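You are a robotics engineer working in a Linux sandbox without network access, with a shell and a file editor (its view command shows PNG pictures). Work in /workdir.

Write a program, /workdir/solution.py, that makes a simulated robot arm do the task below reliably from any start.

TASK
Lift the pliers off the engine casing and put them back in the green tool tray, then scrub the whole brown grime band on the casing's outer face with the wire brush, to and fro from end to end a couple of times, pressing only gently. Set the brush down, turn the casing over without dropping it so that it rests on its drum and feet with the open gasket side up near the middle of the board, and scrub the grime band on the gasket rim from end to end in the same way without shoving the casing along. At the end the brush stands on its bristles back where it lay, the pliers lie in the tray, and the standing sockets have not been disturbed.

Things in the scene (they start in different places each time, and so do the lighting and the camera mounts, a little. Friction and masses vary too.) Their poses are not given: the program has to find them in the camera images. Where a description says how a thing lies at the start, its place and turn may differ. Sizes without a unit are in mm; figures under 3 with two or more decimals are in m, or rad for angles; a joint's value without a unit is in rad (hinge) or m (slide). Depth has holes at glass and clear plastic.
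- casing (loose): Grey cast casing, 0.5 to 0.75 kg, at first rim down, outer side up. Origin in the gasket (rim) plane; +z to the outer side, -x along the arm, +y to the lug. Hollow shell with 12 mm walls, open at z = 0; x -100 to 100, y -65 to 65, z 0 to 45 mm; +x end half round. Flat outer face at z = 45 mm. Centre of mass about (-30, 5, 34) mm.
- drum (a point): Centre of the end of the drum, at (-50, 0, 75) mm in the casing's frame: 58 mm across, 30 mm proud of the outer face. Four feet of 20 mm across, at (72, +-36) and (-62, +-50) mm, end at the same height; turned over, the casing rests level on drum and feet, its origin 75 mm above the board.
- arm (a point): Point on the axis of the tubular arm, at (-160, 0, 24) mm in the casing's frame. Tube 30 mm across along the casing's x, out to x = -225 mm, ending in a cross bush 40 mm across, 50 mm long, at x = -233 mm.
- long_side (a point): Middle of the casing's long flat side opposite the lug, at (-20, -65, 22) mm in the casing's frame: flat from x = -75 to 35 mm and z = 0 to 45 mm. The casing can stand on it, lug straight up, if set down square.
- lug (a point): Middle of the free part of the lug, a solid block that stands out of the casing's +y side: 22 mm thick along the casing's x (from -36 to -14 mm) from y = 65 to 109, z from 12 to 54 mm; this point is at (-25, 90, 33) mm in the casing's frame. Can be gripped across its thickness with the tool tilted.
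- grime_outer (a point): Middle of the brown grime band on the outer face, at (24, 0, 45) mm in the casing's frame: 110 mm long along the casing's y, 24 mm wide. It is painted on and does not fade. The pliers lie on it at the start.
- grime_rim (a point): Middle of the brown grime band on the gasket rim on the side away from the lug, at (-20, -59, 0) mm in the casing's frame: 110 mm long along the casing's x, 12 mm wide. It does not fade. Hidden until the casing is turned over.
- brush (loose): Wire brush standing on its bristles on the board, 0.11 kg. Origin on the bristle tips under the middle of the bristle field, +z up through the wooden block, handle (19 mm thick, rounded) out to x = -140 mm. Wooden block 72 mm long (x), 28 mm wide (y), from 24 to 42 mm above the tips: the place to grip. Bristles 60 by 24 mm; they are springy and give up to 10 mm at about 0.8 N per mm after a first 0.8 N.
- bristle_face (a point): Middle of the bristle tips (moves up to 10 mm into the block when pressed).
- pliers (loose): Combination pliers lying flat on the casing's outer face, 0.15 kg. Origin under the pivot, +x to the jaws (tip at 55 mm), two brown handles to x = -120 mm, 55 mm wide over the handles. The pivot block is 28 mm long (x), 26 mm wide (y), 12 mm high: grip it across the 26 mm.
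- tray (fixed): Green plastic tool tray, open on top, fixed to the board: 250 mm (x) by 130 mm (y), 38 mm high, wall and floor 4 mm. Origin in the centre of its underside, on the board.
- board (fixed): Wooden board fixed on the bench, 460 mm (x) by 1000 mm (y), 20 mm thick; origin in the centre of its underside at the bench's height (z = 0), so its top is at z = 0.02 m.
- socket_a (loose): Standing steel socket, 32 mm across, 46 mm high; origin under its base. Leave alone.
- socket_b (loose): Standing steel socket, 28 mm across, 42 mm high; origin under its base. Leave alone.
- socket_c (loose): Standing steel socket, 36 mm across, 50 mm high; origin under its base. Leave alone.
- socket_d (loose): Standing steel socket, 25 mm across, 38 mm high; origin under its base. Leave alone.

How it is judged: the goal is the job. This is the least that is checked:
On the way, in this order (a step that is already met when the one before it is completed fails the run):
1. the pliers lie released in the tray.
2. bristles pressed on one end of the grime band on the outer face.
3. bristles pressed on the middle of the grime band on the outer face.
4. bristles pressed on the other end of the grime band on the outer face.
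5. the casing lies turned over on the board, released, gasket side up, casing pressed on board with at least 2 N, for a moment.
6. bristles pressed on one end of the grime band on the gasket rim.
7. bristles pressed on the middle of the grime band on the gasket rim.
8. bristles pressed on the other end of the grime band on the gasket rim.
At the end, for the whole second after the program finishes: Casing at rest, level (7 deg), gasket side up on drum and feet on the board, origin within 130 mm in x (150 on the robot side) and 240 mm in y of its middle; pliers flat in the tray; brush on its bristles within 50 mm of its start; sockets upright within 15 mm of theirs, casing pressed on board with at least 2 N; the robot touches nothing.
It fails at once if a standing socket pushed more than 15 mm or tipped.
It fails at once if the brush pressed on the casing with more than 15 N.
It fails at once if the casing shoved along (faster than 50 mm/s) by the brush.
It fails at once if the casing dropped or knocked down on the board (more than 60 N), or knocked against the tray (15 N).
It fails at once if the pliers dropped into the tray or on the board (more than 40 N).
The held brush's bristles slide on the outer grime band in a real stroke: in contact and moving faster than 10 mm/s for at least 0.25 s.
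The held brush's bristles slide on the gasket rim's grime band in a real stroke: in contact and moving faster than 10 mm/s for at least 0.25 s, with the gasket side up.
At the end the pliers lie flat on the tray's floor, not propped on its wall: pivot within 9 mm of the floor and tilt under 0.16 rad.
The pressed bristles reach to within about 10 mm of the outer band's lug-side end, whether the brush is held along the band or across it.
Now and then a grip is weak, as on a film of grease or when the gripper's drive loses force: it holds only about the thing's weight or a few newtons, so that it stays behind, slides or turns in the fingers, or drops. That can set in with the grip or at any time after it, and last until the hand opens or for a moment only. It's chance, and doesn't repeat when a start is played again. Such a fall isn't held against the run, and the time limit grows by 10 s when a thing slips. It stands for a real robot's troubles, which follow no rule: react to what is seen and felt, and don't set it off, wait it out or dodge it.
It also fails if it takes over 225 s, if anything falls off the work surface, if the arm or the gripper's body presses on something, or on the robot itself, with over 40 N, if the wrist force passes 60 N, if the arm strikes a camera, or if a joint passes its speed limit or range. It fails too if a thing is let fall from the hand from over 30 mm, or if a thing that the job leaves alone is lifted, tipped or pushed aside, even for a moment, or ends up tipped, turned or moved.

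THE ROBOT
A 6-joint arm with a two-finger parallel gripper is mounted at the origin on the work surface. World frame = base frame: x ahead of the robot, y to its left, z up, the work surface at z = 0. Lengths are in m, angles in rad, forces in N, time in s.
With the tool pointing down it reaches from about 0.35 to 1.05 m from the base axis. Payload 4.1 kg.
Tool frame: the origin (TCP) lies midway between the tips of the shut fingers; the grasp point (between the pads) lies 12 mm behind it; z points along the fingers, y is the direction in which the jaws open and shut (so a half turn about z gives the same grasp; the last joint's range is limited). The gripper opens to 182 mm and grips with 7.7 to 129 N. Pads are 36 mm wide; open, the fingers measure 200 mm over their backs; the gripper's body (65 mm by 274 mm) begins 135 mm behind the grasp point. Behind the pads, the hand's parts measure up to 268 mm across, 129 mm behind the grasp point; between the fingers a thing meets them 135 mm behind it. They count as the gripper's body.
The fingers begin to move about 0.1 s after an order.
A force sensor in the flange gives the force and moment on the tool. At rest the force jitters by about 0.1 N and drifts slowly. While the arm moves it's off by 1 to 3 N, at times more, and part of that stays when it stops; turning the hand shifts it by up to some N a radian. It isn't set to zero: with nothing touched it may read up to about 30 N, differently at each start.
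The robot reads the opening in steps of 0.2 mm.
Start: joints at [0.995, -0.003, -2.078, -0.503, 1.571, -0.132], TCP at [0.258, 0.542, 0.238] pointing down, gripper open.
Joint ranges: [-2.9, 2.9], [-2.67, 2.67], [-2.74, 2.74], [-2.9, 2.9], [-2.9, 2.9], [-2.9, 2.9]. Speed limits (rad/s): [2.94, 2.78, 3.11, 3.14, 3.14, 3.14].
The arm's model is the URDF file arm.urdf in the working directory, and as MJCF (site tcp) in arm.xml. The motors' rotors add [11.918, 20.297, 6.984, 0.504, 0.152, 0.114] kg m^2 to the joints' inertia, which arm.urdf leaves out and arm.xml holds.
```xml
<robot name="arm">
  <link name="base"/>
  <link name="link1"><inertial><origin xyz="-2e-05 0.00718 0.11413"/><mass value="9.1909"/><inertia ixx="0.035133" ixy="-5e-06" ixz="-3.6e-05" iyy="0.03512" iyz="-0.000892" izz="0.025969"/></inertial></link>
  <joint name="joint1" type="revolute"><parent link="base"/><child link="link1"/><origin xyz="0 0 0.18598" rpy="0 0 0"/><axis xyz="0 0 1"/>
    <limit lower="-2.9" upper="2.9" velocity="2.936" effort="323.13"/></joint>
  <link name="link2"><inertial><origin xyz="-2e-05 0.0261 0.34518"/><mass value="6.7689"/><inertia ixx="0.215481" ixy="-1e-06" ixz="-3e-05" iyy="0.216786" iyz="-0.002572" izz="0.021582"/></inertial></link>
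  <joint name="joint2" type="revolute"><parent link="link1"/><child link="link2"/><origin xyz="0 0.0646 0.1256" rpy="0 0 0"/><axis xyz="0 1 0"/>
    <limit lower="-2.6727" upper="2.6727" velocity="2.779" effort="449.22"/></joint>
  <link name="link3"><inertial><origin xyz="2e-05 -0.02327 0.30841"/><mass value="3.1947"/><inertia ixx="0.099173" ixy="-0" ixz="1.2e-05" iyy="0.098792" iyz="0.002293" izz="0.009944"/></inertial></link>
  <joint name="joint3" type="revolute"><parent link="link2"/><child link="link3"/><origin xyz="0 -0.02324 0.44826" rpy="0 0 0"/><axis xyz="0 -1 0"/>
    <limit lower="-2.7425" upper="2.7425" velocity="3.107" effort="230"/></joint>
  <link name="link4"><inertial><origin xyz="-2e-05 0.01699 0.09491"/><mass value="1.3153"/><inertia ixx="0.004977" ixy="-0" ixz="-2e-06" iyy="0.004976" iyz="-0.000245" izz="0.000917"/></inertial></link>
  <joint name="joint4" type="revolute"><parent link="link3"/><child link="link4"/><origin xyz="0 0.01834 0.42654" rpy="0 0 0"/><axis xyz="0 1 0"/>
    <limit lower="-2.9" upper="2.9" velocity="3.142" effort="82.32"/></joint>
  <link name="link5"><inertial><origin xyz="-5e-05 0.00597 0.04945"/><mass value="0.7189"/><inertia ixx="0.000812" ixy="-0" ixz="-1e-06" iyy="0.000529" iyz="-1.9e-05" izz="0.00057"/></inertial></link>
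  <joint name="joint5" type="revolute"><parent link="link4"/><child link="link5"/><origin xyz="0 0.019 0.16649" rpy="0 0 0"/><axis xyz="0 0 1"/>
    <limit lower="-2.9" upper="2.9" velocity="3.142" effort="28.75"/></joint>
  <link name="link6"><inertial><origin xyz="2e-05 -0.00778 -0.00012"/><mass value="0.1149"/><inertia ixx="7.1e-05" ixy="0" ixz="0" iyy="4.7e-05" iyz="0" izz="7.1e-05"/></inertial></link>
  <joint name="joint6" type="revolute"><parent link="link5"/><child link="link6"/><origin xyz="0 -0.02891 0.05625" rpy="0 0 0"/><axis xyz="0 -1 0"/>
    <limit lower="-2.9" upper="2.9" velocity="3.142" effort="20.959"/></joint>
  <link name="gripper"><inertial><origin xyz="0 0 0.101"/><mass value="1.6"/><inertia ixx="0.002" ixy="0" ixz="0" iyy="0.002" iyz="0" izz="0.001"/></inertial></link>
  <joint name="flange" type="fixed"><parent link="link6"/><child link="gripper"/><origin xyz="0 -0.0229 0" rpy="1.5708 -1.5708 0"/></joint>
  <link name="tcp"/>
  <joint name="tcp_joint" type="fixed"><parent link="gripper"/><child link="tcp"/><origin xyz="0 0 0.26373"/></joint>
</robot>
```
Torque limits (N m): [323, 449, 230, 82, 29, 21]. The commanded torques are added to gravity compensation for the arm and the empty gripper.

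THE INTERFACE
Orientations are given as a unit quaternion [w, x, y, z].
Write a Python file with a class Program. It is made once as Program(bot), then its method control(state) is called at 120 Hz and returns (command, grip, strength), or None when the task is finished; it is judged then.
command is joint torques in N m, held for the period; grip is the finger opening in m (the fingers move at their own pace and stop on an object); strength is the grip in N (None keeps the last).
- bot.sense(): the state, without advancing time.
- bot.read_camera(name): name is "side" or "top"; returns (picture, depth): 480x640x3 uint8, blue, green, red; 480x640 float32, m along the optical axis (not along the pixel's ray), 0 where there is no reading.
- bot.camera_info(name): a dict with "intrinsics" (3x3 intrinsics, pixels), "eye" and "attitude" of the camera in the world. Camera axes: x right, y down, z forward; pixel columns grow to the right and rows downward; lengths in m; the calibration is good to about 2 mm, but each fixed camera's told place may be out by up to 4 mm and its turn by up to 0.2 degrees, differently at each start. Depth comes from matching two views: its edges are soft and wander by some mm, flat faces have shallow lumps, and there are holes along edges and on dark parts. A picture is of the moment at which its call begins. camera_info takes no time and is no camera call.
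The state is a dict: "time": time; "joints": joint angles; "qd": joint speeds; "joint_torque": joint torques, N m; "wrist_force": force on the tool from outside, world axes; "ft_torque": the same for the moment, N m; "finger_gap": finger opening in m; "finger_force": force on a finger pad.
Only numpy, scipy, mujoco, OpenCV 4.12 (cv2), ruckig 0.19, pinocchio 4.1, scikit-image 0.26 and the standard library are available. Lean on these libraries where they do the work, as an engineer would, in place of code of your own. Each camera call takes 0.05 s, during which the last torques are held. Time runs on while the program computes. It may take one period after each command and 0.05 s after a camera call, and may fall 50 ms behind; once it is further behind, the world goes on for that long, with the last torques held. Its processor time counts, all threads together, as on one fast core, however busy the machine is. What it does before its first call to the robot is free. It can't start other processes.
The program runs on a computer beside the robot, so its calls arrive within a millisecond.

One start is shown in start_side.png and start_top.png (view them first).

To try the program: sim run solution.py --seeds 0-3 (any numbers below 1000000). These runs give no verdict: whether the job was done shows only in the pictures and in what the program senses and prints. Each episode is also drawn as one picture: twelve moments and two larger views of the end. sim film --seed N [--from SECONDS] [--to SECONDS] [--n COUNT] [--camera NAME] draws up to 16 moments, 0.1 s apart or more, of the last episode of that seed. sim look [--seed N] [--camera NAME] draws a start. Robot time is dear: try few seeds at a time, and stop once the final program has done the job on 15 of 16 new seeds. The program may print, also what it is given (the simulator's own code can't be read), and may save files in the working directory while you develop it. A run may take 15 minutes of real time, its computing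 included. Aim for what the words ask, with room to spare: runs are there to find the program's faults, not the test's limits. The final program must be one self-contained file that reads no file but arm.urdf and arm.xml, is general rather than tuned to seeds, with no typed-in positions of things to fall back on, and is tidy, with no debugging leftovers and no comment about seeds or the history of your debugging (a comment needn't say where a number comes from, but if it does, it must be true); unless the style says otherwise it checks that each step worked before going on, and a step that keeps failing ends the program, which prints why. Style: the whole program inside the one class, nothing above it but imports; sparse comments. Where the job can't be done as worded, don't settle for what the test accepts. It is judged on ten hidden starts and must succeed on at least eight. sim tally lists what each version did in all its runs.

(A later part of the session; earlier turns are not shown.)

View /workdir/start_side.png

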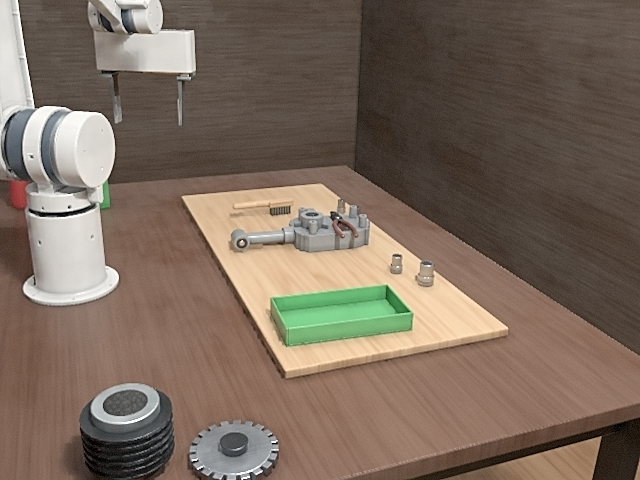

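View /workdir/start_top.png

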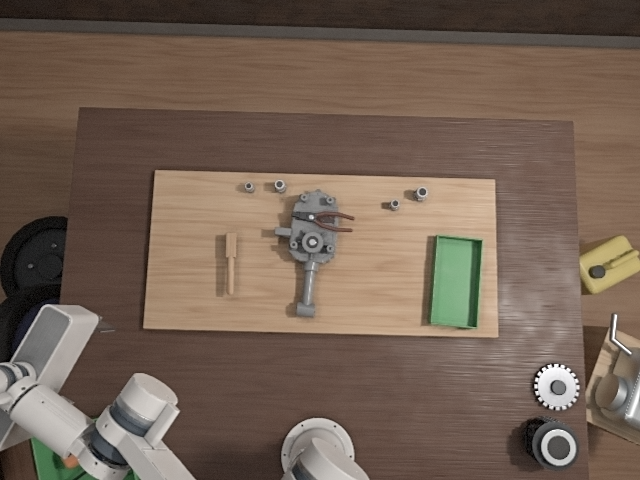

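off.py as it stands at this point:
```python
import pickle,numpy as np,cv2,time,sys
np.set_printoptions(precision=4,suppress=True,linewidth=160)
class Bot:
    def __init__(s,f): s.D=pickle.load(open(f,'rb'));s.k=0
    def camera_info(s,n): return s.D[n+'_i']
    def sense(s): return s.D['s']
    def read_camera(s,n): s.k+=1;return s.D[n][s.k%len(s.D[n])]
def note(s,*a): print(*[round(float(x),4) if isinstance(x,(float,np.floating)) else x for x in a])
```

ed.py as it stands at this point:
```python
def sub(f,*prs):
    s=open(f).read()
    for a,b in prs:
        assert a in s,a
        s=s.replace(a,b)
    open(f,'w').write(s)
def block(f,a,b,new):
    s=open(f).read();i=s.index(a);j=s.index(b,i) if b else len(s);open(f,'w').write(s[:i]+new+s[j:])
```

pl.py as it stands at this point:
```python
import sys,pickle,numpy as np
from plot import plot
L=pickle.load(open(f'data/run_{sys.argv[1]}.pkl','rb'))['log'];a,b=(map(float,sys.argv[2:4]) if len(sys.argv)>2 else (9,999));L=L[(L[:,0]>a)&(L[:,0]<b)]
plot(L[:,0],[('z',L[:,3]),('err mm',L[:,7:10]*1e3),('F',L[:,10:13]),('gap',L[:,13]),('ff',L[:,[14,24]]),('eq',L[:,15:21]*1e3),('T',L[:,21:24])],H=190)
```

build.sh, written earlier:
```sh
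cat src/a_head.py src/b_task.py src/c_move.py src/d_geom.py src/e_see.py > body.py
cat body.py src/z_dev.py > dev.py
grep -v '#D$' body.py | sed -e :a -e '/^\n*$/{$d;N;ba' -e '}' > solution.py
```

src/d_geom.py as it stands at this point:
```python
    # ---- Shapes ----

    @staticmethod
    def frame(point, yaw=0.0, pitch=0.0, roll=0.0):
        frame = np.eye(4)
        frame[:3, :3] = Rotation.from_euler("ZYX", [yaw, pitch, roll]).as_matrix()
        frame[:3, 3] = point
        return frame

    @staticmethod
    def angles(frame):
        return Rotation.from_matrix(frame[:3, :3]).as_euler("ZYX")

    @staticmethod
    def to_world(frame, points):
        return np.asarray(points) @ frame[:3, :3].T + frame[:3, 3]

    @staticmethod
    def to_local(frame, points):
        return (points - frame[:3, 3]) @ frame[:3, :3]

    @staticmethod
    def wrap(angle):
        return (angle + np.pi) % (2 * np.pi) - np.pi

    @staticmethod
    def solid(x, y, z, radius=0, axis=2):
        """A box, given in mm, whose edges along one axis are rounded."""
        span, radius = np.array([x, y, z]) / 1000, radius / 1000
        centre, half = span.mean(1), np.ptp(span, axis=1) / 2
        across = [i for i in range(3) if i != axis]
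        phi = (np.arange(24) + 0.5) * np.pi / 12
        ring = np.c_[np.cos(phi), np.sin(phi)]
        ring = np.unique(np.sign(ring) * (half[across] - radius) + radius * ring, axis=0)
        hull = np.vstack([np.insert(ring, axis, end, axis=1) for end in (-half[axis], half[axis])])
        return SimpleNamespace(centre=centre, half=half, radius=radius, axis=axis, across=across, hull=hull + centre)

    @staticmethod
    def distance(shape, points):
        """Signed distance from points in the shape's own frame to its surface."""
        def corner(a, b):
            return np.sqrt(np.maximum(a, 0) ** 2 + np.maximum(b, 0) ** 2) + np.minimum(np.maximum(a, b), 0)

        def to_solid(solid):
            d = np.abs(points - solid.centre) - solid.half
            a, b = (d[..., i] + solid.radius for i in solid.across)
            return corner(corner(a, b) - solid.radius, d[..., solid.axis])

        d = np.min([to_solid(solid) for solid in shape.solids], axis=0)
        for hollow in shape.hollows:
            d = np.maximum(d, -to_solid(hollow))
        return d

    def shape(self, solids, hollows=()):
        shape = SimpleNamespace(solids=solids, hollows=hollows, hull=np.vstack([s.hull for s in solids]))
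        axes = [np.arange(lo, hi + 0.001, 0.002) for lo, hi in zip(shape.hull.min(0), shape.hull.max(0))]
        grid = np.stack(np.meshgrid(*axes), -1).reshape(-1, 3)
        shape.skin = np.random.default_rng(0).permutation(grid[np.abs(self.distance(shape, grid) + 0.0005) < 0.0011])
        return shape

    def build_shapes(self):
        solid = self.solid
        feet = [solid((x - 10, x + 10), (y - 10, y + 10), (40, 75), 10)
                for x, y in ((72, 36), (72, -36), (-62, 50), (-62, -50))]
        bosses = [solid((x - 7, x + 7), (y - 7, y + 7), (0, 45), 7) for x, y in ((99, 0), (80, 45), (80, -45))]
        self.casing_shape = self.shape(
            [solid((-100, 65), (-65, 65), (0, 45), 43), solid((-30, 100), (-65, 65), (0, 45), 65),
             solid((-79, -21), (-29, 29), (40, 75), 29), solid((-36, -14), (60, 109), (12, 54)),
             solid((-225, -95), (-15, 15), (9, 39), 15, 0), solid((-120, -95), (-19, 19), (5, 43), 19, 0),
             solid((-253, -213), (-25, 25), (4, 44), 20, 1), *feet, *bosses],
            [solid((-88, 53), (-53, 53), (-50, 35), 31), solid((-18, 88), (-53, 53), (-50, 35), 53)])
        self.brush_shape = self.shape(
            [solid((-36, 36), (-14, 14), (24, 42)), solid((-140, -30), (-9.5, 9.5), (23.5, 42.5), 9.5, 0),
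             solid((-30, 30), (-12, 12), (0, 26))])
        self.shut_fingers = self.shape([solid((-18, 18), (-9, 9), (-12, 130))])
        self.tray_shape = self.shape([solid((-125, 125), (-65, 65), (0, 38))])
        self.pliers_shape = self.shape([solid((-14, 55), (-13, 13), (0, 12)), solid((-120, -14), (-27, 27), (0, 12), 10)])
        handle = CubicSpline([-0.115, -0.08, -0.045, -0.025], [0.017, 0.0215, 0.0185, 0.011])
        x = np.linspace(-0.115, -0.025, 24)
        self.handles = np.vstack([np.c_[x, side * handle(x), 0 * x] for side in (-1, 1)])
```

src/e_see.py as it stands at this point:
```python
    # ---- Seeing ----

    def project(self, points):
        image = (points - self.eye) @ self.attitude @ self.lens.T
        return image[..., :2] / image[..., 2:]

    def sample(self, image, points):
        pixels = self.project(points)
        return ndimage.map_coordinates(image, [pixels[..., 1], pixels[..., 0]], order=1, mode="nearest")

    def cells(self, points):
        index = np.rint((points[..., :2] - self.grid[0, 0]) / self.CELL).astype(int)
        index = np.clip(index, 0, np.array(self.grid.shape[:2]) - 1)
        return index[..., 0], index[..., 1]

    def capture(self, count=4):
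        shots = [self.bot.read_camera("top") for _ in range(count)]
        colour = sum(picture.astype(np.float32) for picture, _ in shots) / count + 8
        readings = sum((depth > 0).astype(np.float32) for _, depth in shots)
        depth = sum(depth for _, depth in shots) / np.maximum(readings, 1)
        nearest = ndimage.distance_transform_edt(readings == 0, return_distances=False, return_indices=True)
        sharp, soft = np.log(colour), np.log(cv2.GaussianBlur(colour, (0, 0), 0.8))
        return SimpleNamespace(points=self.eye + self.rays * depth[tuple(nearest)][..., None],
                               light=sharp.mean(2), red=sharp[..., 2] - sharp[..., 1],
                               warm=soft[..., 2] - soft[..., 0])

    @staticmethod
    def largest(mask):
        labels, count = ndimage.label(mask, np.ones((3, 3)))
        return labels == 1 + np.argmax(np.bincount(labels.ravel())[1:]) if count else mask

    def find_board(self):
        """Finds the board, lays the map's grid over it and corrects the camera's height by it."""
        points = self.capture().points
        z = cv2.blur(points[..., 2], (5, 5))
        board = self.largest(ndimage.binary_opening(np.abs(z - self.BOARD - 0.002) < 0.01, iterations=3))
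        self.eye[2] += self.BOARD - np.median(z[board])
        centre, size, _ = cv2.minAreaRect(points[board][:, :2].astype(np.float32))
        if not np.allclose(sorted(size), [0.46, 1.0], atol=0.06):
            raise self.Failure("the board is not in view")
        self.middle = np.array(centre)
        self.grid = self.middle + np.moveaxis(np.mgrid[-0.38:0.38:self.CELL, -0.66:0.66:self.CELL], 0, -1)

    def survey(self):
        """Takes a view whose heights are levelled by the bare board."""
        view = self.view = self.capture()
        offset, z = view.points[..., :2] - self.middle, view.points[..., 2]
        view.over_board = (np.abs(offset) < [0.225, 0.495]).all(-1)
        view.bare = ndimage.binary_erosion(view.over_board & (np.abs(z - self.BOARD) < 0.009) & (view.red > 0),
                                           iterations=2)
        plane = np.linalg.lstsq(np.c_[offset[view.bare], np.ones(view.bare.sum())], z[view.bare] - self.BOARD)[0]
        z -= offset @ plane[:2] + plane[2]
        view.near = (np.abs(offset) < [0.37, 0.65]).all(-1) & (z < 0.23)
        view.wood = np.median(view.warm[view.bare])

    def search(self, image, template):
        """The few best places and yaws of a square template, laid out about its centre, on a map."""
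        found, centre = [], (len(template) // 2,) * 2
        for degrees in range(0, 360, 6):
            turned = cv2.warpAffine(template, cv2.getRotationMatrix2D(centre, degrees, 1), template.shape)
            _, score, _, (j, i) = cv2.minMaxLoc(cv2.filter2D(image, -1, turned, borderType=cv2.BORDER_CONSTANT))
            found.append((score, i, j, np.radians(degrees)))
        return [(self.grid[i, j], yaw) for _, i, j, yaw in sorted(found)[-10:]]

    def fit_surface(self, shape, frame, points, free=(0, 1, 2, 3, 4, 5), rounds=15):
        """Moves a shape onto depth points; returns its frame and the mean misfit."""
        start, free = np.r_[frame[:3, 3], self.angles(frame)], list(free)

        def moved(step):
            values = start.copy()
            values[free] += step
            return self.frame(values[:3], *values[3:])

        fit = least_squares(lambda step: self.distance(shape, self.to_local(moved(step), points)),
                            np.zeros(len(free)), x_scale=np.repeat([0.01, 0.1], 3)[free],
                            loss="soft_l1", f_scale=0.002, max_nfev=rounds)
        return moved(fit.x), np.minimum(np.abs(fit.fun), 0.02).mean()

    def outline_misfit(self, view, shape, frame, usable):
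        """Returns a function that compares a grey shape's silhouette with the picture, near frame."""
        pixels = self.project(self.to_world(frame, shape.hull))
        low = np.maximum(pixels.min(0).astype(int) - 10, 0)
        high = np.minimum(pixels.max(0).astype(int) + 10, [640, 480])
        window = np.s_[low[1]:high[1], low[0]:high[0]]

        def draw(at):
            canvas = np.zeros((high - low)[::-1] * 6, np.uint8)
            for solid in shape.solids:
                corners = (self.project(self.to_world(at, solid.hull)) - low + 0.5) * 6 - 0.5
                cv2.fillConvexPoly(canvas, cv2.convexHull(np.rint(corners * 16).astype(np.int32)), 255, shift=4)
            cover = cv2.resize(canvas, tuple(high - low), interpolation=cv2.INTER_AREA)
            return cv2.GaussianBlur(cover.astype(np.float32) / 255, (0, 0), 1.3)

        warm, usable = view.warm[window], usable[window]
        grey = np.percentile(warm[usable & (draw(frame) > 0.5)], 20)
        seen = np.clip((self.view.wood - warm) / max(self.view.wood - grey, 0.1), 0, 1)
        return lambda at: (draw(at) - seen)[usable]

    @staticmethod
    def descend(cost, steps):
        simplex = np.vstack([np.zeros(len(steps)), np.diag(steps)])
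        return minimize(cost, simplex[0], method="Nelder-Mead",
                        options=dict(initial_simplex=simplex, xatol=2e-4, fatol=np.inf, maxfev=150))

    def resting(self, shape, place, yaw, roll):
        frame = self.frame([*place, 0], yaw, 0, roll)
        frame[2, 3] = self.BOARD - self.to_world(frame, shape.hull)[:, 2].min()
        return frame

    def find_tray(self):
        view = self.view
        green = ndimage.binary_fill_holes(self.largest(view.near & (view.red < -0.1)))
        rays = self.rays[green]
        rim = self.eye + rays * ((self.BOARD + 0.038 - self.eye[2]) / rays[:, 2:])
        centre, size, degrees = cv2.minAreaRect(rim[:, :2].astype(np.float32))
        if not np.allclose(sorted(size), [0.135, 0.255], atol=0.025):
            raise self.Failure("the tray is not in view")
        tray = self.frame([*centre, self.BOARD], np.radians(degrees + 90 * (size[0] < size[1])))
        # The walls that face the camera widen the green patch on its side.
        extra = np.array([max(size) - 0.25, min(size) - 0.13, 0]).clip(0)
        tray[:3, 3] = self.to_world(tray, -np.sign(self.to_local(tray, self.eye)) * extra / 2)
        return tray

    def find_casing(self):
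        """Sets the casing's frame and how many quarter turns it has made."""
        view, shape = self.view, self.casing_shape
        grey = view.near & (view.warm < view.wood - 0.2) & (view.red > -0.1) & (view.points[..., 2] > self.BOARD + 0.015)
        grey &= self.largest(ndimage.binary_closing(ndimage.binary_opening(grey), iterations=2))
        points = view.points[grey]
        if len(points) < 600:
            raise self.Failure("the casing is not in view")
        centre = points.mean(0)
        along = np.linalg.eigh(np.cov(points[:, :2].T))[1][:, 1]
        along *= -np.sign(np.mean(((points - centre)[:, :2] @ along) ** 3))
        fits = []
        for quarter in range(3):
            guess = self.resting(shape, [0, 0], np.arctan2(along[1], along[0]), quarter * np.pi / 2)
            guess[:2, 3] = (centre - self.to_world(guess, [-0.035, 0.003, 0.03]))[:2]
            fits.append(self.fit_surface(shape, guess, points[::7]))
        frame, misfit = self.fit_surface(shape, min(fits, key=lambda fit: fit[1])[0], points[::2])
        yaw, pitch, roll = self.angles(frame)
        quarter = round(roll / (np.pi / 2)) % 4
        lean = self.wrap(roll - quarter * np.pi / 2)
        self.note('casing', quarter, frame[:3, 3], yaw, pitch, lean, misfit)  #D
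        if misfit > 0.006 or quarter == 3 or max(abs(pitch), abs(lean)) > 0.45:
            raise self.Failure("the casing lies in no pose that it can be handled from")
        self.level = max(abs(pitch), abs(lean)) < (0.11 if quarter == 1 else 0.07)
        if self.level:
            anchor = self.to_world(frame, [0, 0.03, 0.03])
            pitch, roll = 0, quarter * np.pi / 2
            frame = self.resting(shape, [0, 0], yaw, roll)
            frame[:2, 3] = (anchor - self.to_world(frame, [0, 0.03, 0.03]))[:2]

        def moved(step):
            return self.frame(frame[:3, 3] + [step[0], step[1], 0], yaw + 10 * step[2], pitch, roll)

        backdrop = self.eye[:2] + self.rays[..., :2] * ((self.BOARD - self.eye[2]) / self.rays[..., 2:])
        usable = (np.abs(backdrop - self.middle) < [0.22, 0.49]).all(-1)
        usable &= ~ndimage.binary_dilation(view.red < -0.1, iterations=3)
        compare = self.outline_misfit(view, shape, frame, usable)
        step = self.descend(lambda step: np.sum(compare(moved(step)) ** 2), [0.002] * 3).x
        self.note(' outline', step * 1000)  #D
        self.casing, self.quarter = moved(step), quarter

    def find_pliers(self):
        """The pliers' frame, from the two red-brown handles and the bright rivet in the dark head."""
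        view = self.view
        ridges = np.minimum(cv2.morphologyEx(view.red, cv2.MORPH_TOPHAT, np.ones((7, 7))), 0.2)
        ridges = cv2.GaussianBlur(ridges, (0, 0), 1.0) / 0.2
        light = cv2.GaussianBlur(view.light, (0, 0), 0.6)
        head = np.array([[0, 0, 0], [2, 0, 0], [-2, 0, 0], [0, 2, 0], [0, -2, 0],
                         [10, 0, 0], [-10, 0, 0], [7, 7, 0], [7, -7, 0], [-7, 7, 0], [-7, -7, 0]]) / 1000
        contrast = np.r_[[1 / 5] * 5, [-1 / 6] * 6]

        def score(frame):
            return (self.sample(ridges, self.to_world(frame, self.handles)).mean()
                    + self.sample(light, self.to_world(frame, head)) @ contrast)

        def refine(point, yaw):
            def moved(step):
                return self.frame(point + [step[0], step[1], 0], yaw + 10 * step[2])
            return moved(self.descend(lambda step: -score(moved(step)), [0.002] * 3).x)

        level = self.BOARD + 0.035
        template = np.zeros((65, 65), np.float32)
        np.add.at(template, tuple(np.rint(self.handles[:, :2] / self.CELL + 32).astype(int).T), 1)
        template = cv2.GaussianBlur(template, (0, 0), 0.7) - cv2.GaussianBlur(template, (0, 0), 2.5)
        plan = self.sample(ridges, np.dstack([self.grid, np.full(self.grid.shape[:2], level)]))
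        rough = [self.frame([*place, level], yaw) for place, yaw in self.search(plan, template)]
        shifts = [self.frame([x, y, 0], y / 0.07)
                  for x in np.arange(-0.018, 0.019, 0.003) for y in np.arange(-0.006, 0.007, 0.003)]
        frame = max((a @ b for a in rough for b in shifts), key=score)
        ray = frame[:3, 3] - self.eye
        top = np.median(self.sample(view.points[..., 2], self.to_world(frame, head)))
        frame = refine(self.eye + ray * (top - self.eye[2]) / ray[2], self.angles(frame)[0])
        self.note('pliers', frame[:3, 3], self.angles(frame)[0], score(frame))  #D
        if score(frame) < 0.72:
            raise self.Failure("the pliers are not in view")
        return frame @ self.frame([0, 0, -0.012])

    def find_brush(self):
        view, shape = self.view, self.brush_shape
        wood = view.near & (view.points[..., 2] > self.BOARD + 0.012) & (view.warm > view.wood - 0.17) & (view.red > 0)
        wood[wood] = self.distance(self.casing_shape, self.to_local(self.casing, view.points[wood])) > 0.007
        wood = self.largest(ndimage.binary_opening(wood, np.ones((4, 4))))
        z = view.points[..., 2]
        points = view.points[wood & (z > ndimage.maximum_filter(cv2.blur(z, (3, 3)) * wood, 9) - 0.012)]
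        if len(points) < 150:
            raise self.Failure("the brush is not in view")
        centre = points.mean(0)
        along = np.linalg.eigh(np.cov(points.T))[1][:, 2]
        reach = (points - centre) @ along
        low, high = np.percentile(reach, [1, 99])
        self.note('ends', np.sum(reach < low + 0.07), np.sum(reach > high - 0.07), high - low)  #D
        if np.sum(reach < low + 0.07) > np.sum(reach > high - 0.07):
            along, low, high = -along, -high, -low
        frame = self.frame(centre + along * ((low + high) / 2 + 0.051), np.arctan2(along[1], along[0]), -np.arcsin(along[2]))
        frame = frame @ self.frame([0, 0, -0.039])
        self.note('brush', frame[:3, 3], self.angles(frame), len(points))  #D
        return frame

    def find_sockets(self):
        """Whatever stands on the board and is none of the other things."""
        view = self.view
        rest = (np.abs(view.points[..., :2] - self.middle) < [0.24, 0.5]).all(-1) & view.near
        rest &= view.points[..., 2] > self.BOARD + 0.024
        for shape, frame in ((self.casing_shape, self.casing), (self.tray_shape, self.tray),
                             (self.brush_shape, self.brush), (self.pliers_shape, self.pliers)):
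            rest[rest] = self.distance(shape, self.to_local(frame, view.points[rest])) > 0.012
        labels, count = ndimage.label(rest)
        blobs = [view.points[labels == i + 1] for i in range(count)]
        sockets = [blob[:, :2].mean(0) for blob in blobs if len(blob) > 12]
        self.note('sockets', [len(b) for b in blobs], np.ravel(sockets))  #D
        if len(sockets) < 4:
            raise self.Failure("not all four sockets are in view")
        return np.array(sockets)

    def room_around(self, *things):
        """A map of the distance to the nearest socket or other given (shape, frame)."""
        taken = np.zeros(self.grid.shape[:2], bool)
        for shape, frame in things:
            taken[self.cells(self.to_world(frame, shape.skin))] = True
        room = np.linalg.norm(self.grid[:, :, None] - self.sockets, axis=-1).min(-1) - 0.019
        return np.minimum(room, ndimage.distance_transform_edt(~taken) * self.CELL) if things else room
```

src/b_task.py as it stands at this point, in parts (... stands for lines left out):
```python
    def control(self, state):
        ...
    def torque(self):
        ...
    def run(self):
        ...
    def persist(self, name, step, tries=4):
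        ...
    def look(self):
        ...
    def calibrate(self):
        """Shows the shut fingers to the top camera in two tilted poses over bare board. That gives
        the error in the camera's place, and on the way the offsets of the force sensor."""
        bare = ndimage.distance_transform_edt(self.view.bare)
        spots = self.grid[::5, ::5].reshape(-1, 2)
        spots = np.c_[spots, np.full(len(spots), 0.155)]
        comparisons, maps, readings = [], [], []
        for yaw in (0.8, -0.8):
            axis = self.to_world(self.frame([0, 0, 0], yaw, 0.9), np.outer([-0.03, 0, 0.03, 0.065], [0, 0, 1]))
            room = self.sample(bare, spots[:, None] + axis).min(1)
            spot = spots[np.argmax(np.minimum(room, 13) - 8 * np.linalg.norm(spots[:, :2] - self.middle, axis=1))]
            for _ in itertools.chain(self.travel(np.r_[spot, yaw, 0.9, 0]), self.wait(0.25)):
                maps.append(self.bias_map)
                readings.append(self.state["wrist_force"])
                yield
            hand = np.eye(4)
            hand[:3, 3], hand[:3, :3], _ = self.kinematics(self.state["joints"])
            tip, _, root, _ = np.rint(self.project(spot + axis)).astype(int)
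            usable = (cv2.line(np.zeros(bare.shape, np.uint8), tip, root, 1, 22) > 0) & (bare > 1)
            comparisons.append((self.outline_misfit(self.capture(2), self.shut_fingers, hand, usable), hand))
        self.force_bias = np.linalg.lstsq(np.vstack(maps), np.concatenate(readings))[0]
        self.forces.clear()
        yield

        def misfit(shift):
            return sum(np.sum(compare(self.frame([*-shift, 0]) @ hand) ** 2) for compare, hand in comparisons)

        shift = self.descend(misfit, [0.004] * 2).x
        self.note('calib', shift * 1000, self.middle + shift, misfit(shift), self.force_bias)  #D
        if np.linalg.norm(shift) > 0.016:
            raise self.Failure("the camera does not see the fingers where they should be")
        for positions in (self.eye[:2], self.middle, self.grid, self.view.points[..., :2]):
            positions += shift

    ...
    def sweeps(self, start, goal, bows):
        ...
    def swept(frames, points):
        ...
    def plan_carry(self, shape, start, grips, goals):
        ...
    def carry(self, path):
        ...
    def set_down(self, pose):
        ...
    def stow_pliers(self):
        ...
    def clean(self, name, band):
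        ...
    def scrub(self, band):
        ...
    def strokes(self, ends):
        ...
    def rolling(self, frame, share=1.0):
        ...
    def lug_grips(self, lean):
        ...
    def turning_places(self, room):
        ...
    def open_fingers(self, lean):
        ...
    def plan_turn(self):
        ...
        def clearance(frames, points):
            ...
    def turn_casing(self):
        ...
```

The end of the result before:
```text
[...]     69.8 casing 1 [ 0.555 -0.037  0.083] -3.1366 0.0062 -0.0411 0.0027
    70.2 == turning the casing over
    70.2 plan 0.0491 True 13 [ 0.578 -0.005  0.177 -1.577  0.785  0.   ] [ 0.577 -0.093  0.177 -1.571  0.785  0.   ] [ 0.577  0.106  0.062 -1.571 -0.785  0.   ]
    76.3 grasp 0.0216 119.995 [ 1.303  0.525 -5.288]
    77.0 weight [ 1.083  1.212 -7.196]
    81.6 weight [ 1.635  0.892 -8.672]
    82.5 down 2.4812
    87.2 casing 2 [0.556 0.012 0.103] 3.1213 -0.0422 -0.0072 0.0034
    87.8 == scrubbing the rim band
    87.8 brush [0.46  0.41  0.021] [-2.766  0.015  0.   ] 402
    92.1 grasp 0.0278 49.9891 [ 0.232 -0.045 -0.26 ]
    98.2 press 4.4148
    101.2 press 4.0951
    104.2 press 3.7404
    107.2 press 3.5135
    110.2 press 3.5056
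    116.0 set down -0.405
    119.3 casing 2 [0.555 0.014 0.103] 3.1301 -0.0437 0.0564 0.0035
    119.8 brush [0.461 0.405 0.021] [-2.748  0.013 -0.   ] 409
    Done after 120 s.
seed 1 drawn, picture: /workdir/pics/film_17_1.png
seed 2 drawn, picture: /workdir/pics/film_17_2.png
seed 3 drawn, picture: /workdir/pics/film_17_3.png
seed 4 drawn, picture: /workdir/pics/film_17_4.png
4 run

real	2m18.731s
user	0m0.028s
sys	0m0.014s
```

```bash
cd /workdir; ls data | tr '\n' ' '; cat > t2.py <<'E'
from off import *
import glob
exec(open('body.py').read());Program.note=lambda *a:None
rows=[];H=[];Cs=[]
for k,t1,t2 in(('62504','071','089'),('23160','071','089'),('19521','084','102'),('12848','069','087')):
    fs=sorted(glob.glob(f'data/v_{k}_*'))
    b=Bot(fs[3]);p=Program(b);p.find_board();p.survey()
    # board edges from colour, calibrated eye
    out=[]
    for ax,c,o in((0,.33,(-.3,.3)),(0,.79,(-.3,.3)),(1,-.5,(.45,.75)),(1,.5,(.5,.75))):
        u=np.arange(-.02,.02,.0002);w=np.linspace(*o,100);P=np.zeros((len(u),100,3));P[...,2]=.02;P[...,ax]=c+u[:,None];P[...,1-ax]=w
        g=np.abs(np.gradient(ndimage.gaussian_filter1d(np.exp(p.sample(p.view.light,P)).mean(1),8)));out.append(u[g.argmax()]*1e3)
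    print(k,np.round(out,1))
    r=[]
    for f in fs[1:3]:
        bb=Bot(f);c=np.mean([x[0] for x in bb.D['top']],0).astype(np.float32);h=np.eye(4);h[:3,3],h[:3,:3],_=p.kinematics(bb.D['s']['joints'])
        px=p.project(p.to_world(h,p.shut_fingers.hull));lo=(p.project(p.to_world(h,[0,0,.03]))-25).astype(int)
        s=np.log(cv2.GaussianBlur(c+8,(0,0),.8))
        for im in(c,np.repeat((s[...,2:]-s[...,:1])*450+20,3,2),np.repeat((c[...,2:]-c[...,:1])*3+20,3,2)):
            im=cv2.resize(im[lo[1]:lo[1]+50,lo[0]:lo[0]+50],None,fx=6,fy=6,interpolation=cv2.INTER_CUBIC).clip(0,255).astype(np.uint8)
            cv2.polylines(im,[cv2.convexHull(((px-lo+.5)*6-.5).astype(np.int32))],True,(0,0,255));r.append(im)
    rows.append(np.hstack(r))
    for t in (t1,t2):
        b=Bot(glob.glob(f'data/v_{k}_{t}*')[0]);p.bot=b;p.survey();p.find_casing()
        g=np.mgrid[-.08:.12:.001,-.27:.18:.001]
        P=np.dstack([g[1],g[0],0*g[0]]) if p.quarter==2 else np.dstack([g[1],0*g[0]+.065,g[0]])
        uv=p.project(p.to_world(p.casing,P)).astype(np.float32)
        c=cv2.remap(b.D['top'][0][0],uv,None,cv2.INTER_CUBIC);z=cv2.remap(p.view.points[...,2].astype(np.float32),uv,None,1)
        if p.quarter==2: H.append(z);cv2.rectangle(c,(195,15),(305,27),(0,0,255))
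        Cs.append(c[:200,:450])
z=np.mean(H,0);print(((.095-z[20:141:10,170:371:10])*1e3).round().astype(int))
cv2.imwrite('m.png',np.vstack(rows+[np.hstack(Cs[0::2]),np.hstack(Cs[1::2])]))
E
python t2.py
```

View /workdir/m.png

```text
exp1.pkl run_12848.pkl run_19521.pkl run_23160.pkl run_62504.pkl s0.pkl s1.pkl s2.pkl s3.pkl s4.pkl s5.pkl s6.pkl s7.pkl v_12848_000.5.pkl v_12848_003.2.pkl v_12848_004.7.pkl v_12848_021.4.pkl v_12848_052.3.pkl v_12848_069.8.pkl v_12848_087.2.pkl v_12848_119.3.pkl v_19521_000.5.pkl v_19521_003.1.pkl v_19521_004.6.pkl v_19521_018.9.pkl v_19521_054.3.pkl v_19521_068.6.pkl v_19521_084.6.pkl v_19521_102.6.pkl v_19521_116.7.pkl v_19521_130.7.pkl v_19521_143.3.pkl v_19521_176.6.pkl v_23160_000.6.pkl v_23160_003.3.pkl v_23160_004.8.pkl v_23160_019.0.pkl v_23160_054.5.pkl v_23160_071.5.pkl v_23160_089.2.pkl v_23160_100.0.pkl v_23160_112.9.pkl v_23160_147.6.pkl v_62504_000.5.pkl v_62504_003.0.pkl v_62504_004.5.pkl v_62504_019.7.pkl v_62504_054.0.pkl v_62504_071.3.pkl v_62504_089.0.pkl v_62504_100.2.pkl v_62504_113.4.pkl v_62504_124.5.pkl v_62504_137.5.pkl v_62504_169.8.pkl 62504 [-0.8 -3.2  3.  -1.4]
23160 [-3.8 -6.6  2.2 -1.8]
19521 [-7.4 -8.2  0.4 -0.2]
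12848 [ 1.  -0.8 -0.8 -3.8]
[[76 72 51 11  9  8  9  8  7  6  7  6  6  7  6  8 16 48 66 70 76]
 [73 28  5 16 29 33 32 33 32 30 28 31 31 33 32 27 15  6 13 57 75]
 [65 12 11 34 38 37 38 38 37 34 31 36 37 38 38 38 35 21  5 49 73]
 [48  5 27 36 31 27 29 34 37 35 31 36 37 38 37 37 37 35 15 20 62]
 [20  5 26 30 18 15 17 22 33 36 32 37 38 37 36 36 37 37 27  9 48]
 [ 3  4 27 21 14 15 15 18 27 35 32 34 35 32 18 14 28 35 31 11 31]
 [ 2  5 27 19 15 14 16 17 29 35 28 30 31 27 12 11 26 32 30 12 10]
 [ 8  6 28 23 16 15 15 20 35 35 32 36 36 36 29 30 36 39 33 11 37]
 [28  7 29 33 25 19 22 31 37 35 32 36 37 36 36 37 39 38 28 10 52]
 [42  5 20 35 35 35 34 37 37 34 32 36 37 37 36 37 38 32 12 28 70]
 [66 12  5 24 36 35 36 36 36 34 33 36 35 35 35 33 25 12  5 43 74]
 [73 46 15  5 17 20 20 19 20 19 20 21 19 17 13 10 10 31 45 66 75]
 [74 74 61 25 14 13 10  5  6 10 14 16 18 19 23 39 52 69 73 74 74]]
```

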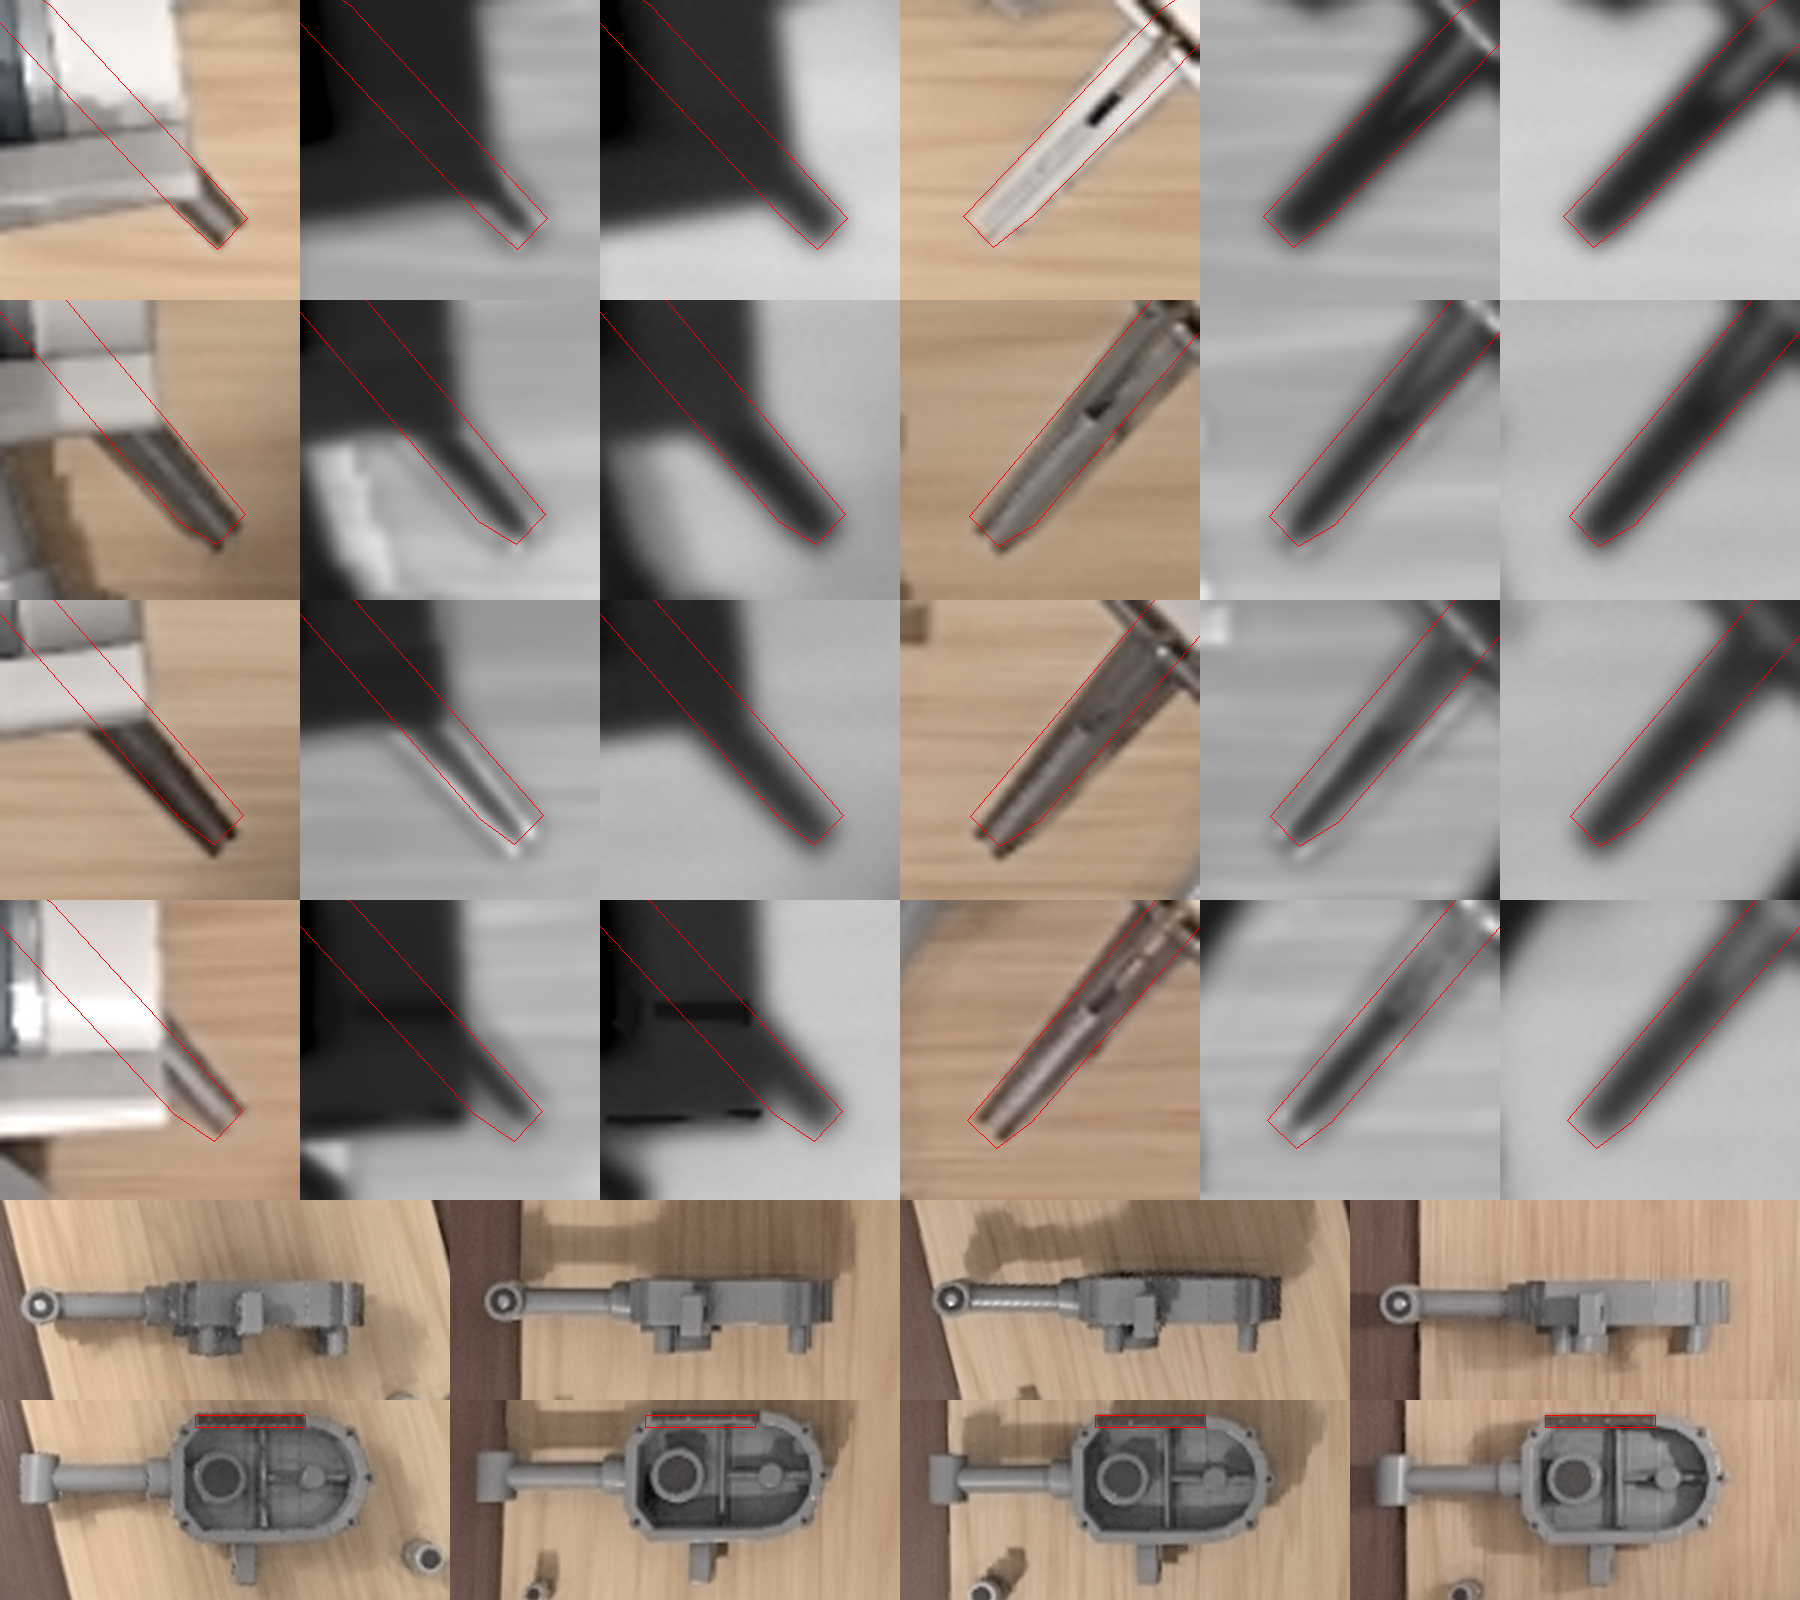

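```bash
cd /workdir; python - <<'E'
from ed import *
sub('src/d_geom.py',("""        for hollow in shape.hollows:
            d = np.maximum(d, -to_solid(hollow))
""","""        for hollow in shape.hollows:
            d = np.maximum(d, -to_solid(hollow))
        for insert in shape.inserts:
            d = np.minimum(d, to_solid(insert))
"""),("solids, hollows=()):","solids, hollows=(), inserts=()):"),("hollows=hollows, hull","hollows=hollows, inserts=inserts, hull"),
("(-50, 35), 31), solid((-18, 88), (-53, 53), (-50, 35), 53)])","(-50, 37), 31), solid((-18, 88), (-53, 53), (-50, 37), 53)],\n            [solid((-75, -25), (-25, 25), (15, 60), 25), solid((33, 57), (-12, 12), (10, 44), 12)])"),
("(-12, 130))])\n","(-12, 130))])\n        corners = self.shut_fingers.solids[0].hull\n        corners[:, 1] *= np.where(corners[:, 2] > 0, 1.5, 0.85)\n"))
sub('src/e_see.py',("warm=soft[..., 2] - soft[..., 0])","warm=soft[..., 2] - soft[..., 0], chroma=colour[..., 2] - colour[..., 0])"),
("fits.append(self.fit_surface(shape, guess, points[::7]))","fits.append(self.fit_surface(shape, guess, points[::7], free=(0, 1, 3)))"))
block('src/e_see.py',"        warm, usable = view.warm[window]","        return lambda at","""        chroma, usable, cover = view.chroma[window], usable[window], draw(frame)
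        around = np.float32(usable & (cover < 0.01) & (view.warm[window] > self.view.wood - 0.1))
        wood = cv2.GaussianBlur(chroma * around, (0, 0), 2.5) + 1e-3 * np.median(chroma[around > 0])
        wood /= cv2.GaussianBlur(around, (0, 0), 2.5) + 1e-3
        grey = np.percentile(chroma[usable & (cover > 0.5)], 20)
        seen = np.clip((wood - chroma) / np.maximum(wood - grey, 10), 0, 1)
""")
sub('src/b_task.py',("for yaw in (0.8, -0.8):","for yaw in (1.6, -0.7):"),("        spots = np.c_[spots, np","        spots = spots[(np.abs(spots - self.middle - [0.03, 0]) < [0.14, 0.35]).all(1)]\n        spots = np.c_[spots, np"))
E
sh build.sh; cat > t3.py <<'E'
from off import *
import glob
exec(open('body.py').read());Program.note=lambda s,*a:print(*[np.round(x,4) if not isinstance(x,str) else x for x in a],end=' ')
for k in sys.argv[1:]:
    for f in sorted(glob.glob(f'data/v_{k}_*'))[3:]:
        p=Program(Bot(f));p.find_board();p.survey();print(f[7:-4],end=' ');p.find_casing();print(p.to_world(p.casing,p.LUG)[:2],p.angles(p.casing)[:1])
E
python t3.py 62504 23160 19521 12848; python pl.py 23160 6 90
```

View /workdir/m.png

```text
62504_019.7 casing 0 [ 0.6473 -0.0084  0.0203] -1.1396 0.0041 -0.0046 0.0019  outline [-1.6473 -2.0109 -0.6989] [0.7194 0.0502] [-1.1465]
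62504_054.0 casing 0 [ 0.6469 -0.0086  0.0205] -1.1463 0.005 -0.0083 0.0019  outline [-1.282  -1.9365 -0.1549] [0.7196 0.05  ] [-1.1478]
62504_071.3 casing 1 [0.5723 0.0115 0.0844] -0.2831 0.0011 -0.0083 0.0021  outline [0.0745 3.2314 3.0244] [ 0.54   -0.0108] [-0.2528]
62504_089.0 casing 2 [ 0.5553 -0.032   0.0961] -0.2538 -0.0093 0.0233 0.0022  outline [-0.6942 -2.1157  0.3768] [ 0.5081 -0.1165] [-0.2501]
62504_100.2 casing 2 [ 0.5536 -0.0315  0.096 ] -0.2616 -0.0094 0.02 0.0022  outline [-0.7908 -1.6973  0.8472] [ 0.506  -0.1155] [-0.2531]
62504_113.4 casing 2 [ 0.5512 -0.0195  0.0961] -0.247 -0.006 0.0141 0.0023  outline [-1.0278 -1.198  -0.2223] [ 0.5035 -0.1033] [-0.2493]
62504_124.5 casing 2 [ 0.5497 -0.0188  0.096 ] -0.2495 -0.0086 0.0185 0.0022  outline [-1.0736 -1.2065  0.0599] [ 0.5021 -0.1025] [-0.2489]
62504_137.5 casing 2 [ 0.5507 -0.0198  0.096 ] -0.2535 -0.0071 0.0243 0.0022  outline [-0.6509 -1.3562  0.3984] [ 0.5035 -0.1034] [-0.2495]
62504_169.8 casing 2 [ 0.5503 -0.0187  0.0963] -0.2469 -0.0116 0.0126 0.0022  outline [-0.683  -1.6542 -0.0295] [ 0.5033 -0.1032] [-0.2472]
23160_019.0 casing 0 [0.4887 0.0084 0.0201] -2.8458 -0.007 -0.0044 0.0018  outline [ 0.7751 -1.548   1.7047] [ 0.5418 -0.0731] [-2.8288]
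23160_054.5 casing 0 [0.4886 0.0078 0.0199] -2.8392 -0.0078 -0.0128 0.0018  outline [ 0.849  -0.8531  1.2376] [ 0.5421 -0.0731] [-2.8268]
23160_071.5 casing 1 [ 0.5441 -0.0126  0.0847] -3.1267 -0.005 0.0029 0.0025  outline [-0.7635  2.8161 -0.833 ] [0.5683 0.0234] [-3.135]
23160_089.2 casing 2 [0.5443 0.0402 0.0961] 3.1293 -0.0146 0.0252 0.0022  outline [0.5507 0.8538 1.3167] [0.5693 0.1323] [-3.1407]
23160_100.0 casing 2 [0.5396 0.0402 0.0963] 3.1388 -0.0144 0.022 0.0022  outline [ 0.7512  1.2649 -0.0099] [0.5651 0.1327] [3.1387]
23160_112.9 casing 2 [0.5446 0.0239 0.0959] 3.1399 -0.0149 0.0111 0.0023  outline [0.1933 1.0599 0.2292] [0.5693 0.1167] [-3.141]
23160_147.6 casing 2 [0.5448 0.0241 0.0959] 3.1379 -0.0146 0.0082 0.0022  outline [-0.0222  0.8053  0.3763] [0.5693 0.1167] [-3.1416]
19521_018.9 casing 0 [0.4412 0.0456 0.0199] 2.5492 -0.004 -0.0107 0.0018  outline [-0.9339 -1.9256 -0.2556] [ 0.4093 -0.0469] [2.5467]
19521_054.3 casing 0 [0.4403 0.0454 0.0196] 2.549 -0.0015 -0.0102 0.0019  outline [-0.093  -1.8813 -0.1224] [ 0.4093 -0.047 ] [2.5478]
19521_068.6 casing 0 [ 0.4975 -0.0453  0.02  ] 2.8873 -0.0019 0.0139 0.0017  outline [-0.6566 -1.8024  0.08  ] [ 0.4981 -0.142 ] [2.8881]
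19521_084.6 casing 1 [0.5127 0.0093 0.0848] 2.9384 0.007 0.0022 0.0029  outline [-0.032   3.0073 -3.7375] [0.5447 0.0385] [2.901]
19521_102.6 casing 2 [0.5355 0.0174 0.0962] -3.1327 -0.0104 -0.0053 0.0023  outline [ 0.5213 -0.8331 -1.0639] [0.5609 0.1086] [3.1399]
19521_116.7 casing 2 [ 0.5367 -0.0005  0.0962] -3.1382 -0.0094 -0.0029 0.0023  outline [ 0.5611 -0.0766 -0.6371] [0.5623 0.0914] [3.1387]
19521_130.7 casing 2 [ 0.537  -0.0013  0.0963] -3.1262 -0.0085 0.019 0.0023  outline [ 0.3537  0.7072 -1.7364] [0.5623 0.0908] [3.1396]
19521_143.3 casing 2 [ 0.5359 -0.0012  0.0959] -3.1299 -0.0079 0.0022 0.0023  outline [ 0.034   0.2924 -1.2133] [0.5607 0.091 ] [3.1412]
19521_176.6 casing 2 [ 0.5361 -0.0005  0.0959] 3.1382 -0.011 0.0053 0.0023  outline [ 0.0546 -0.5761  0.2023] [0.561  0.0907] [3.1402]
12848_021.4 casing 0 [0.5602 0.0944 0.0201] 2.5253 -0.0015 -0.004 0.002  outline [ 0.2246 -0.8621  0.5483] [0.5281 0.0037] [2.5308]
12848_052.3 casing 0 [0.5574 0.0924 0.0204] 2.5462 -0.0056 0.0052 0.0021  outline [ 2.637   0.8159 -1.3454] [0.5282 0.0035] [2.5327]
12848_069.8 casing 1 [ 0.5553 -0.0384  0.0846] -3.1286 0.0046 -0.0051 0.0026  outline [-1.3095  0.7567 -1.7305] [ 0.579  -0.0049] [3.1373]
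12848_087.2 casing 2 [0.5546 0.0134 0.0972] 3.126 -0.0175 0.0419 0.0024  outline [0.4497 0.5423 0.9353] [0.5801 0.1045] [3.1354]
12848_119.3 casing 2 [0.5545 0.0132 0.0965] 3.1248 -0.0129 0.0146 0.0024  outline [0.465  0.0799 0.9783] [0.5802 0.1047] [3.1346]
```

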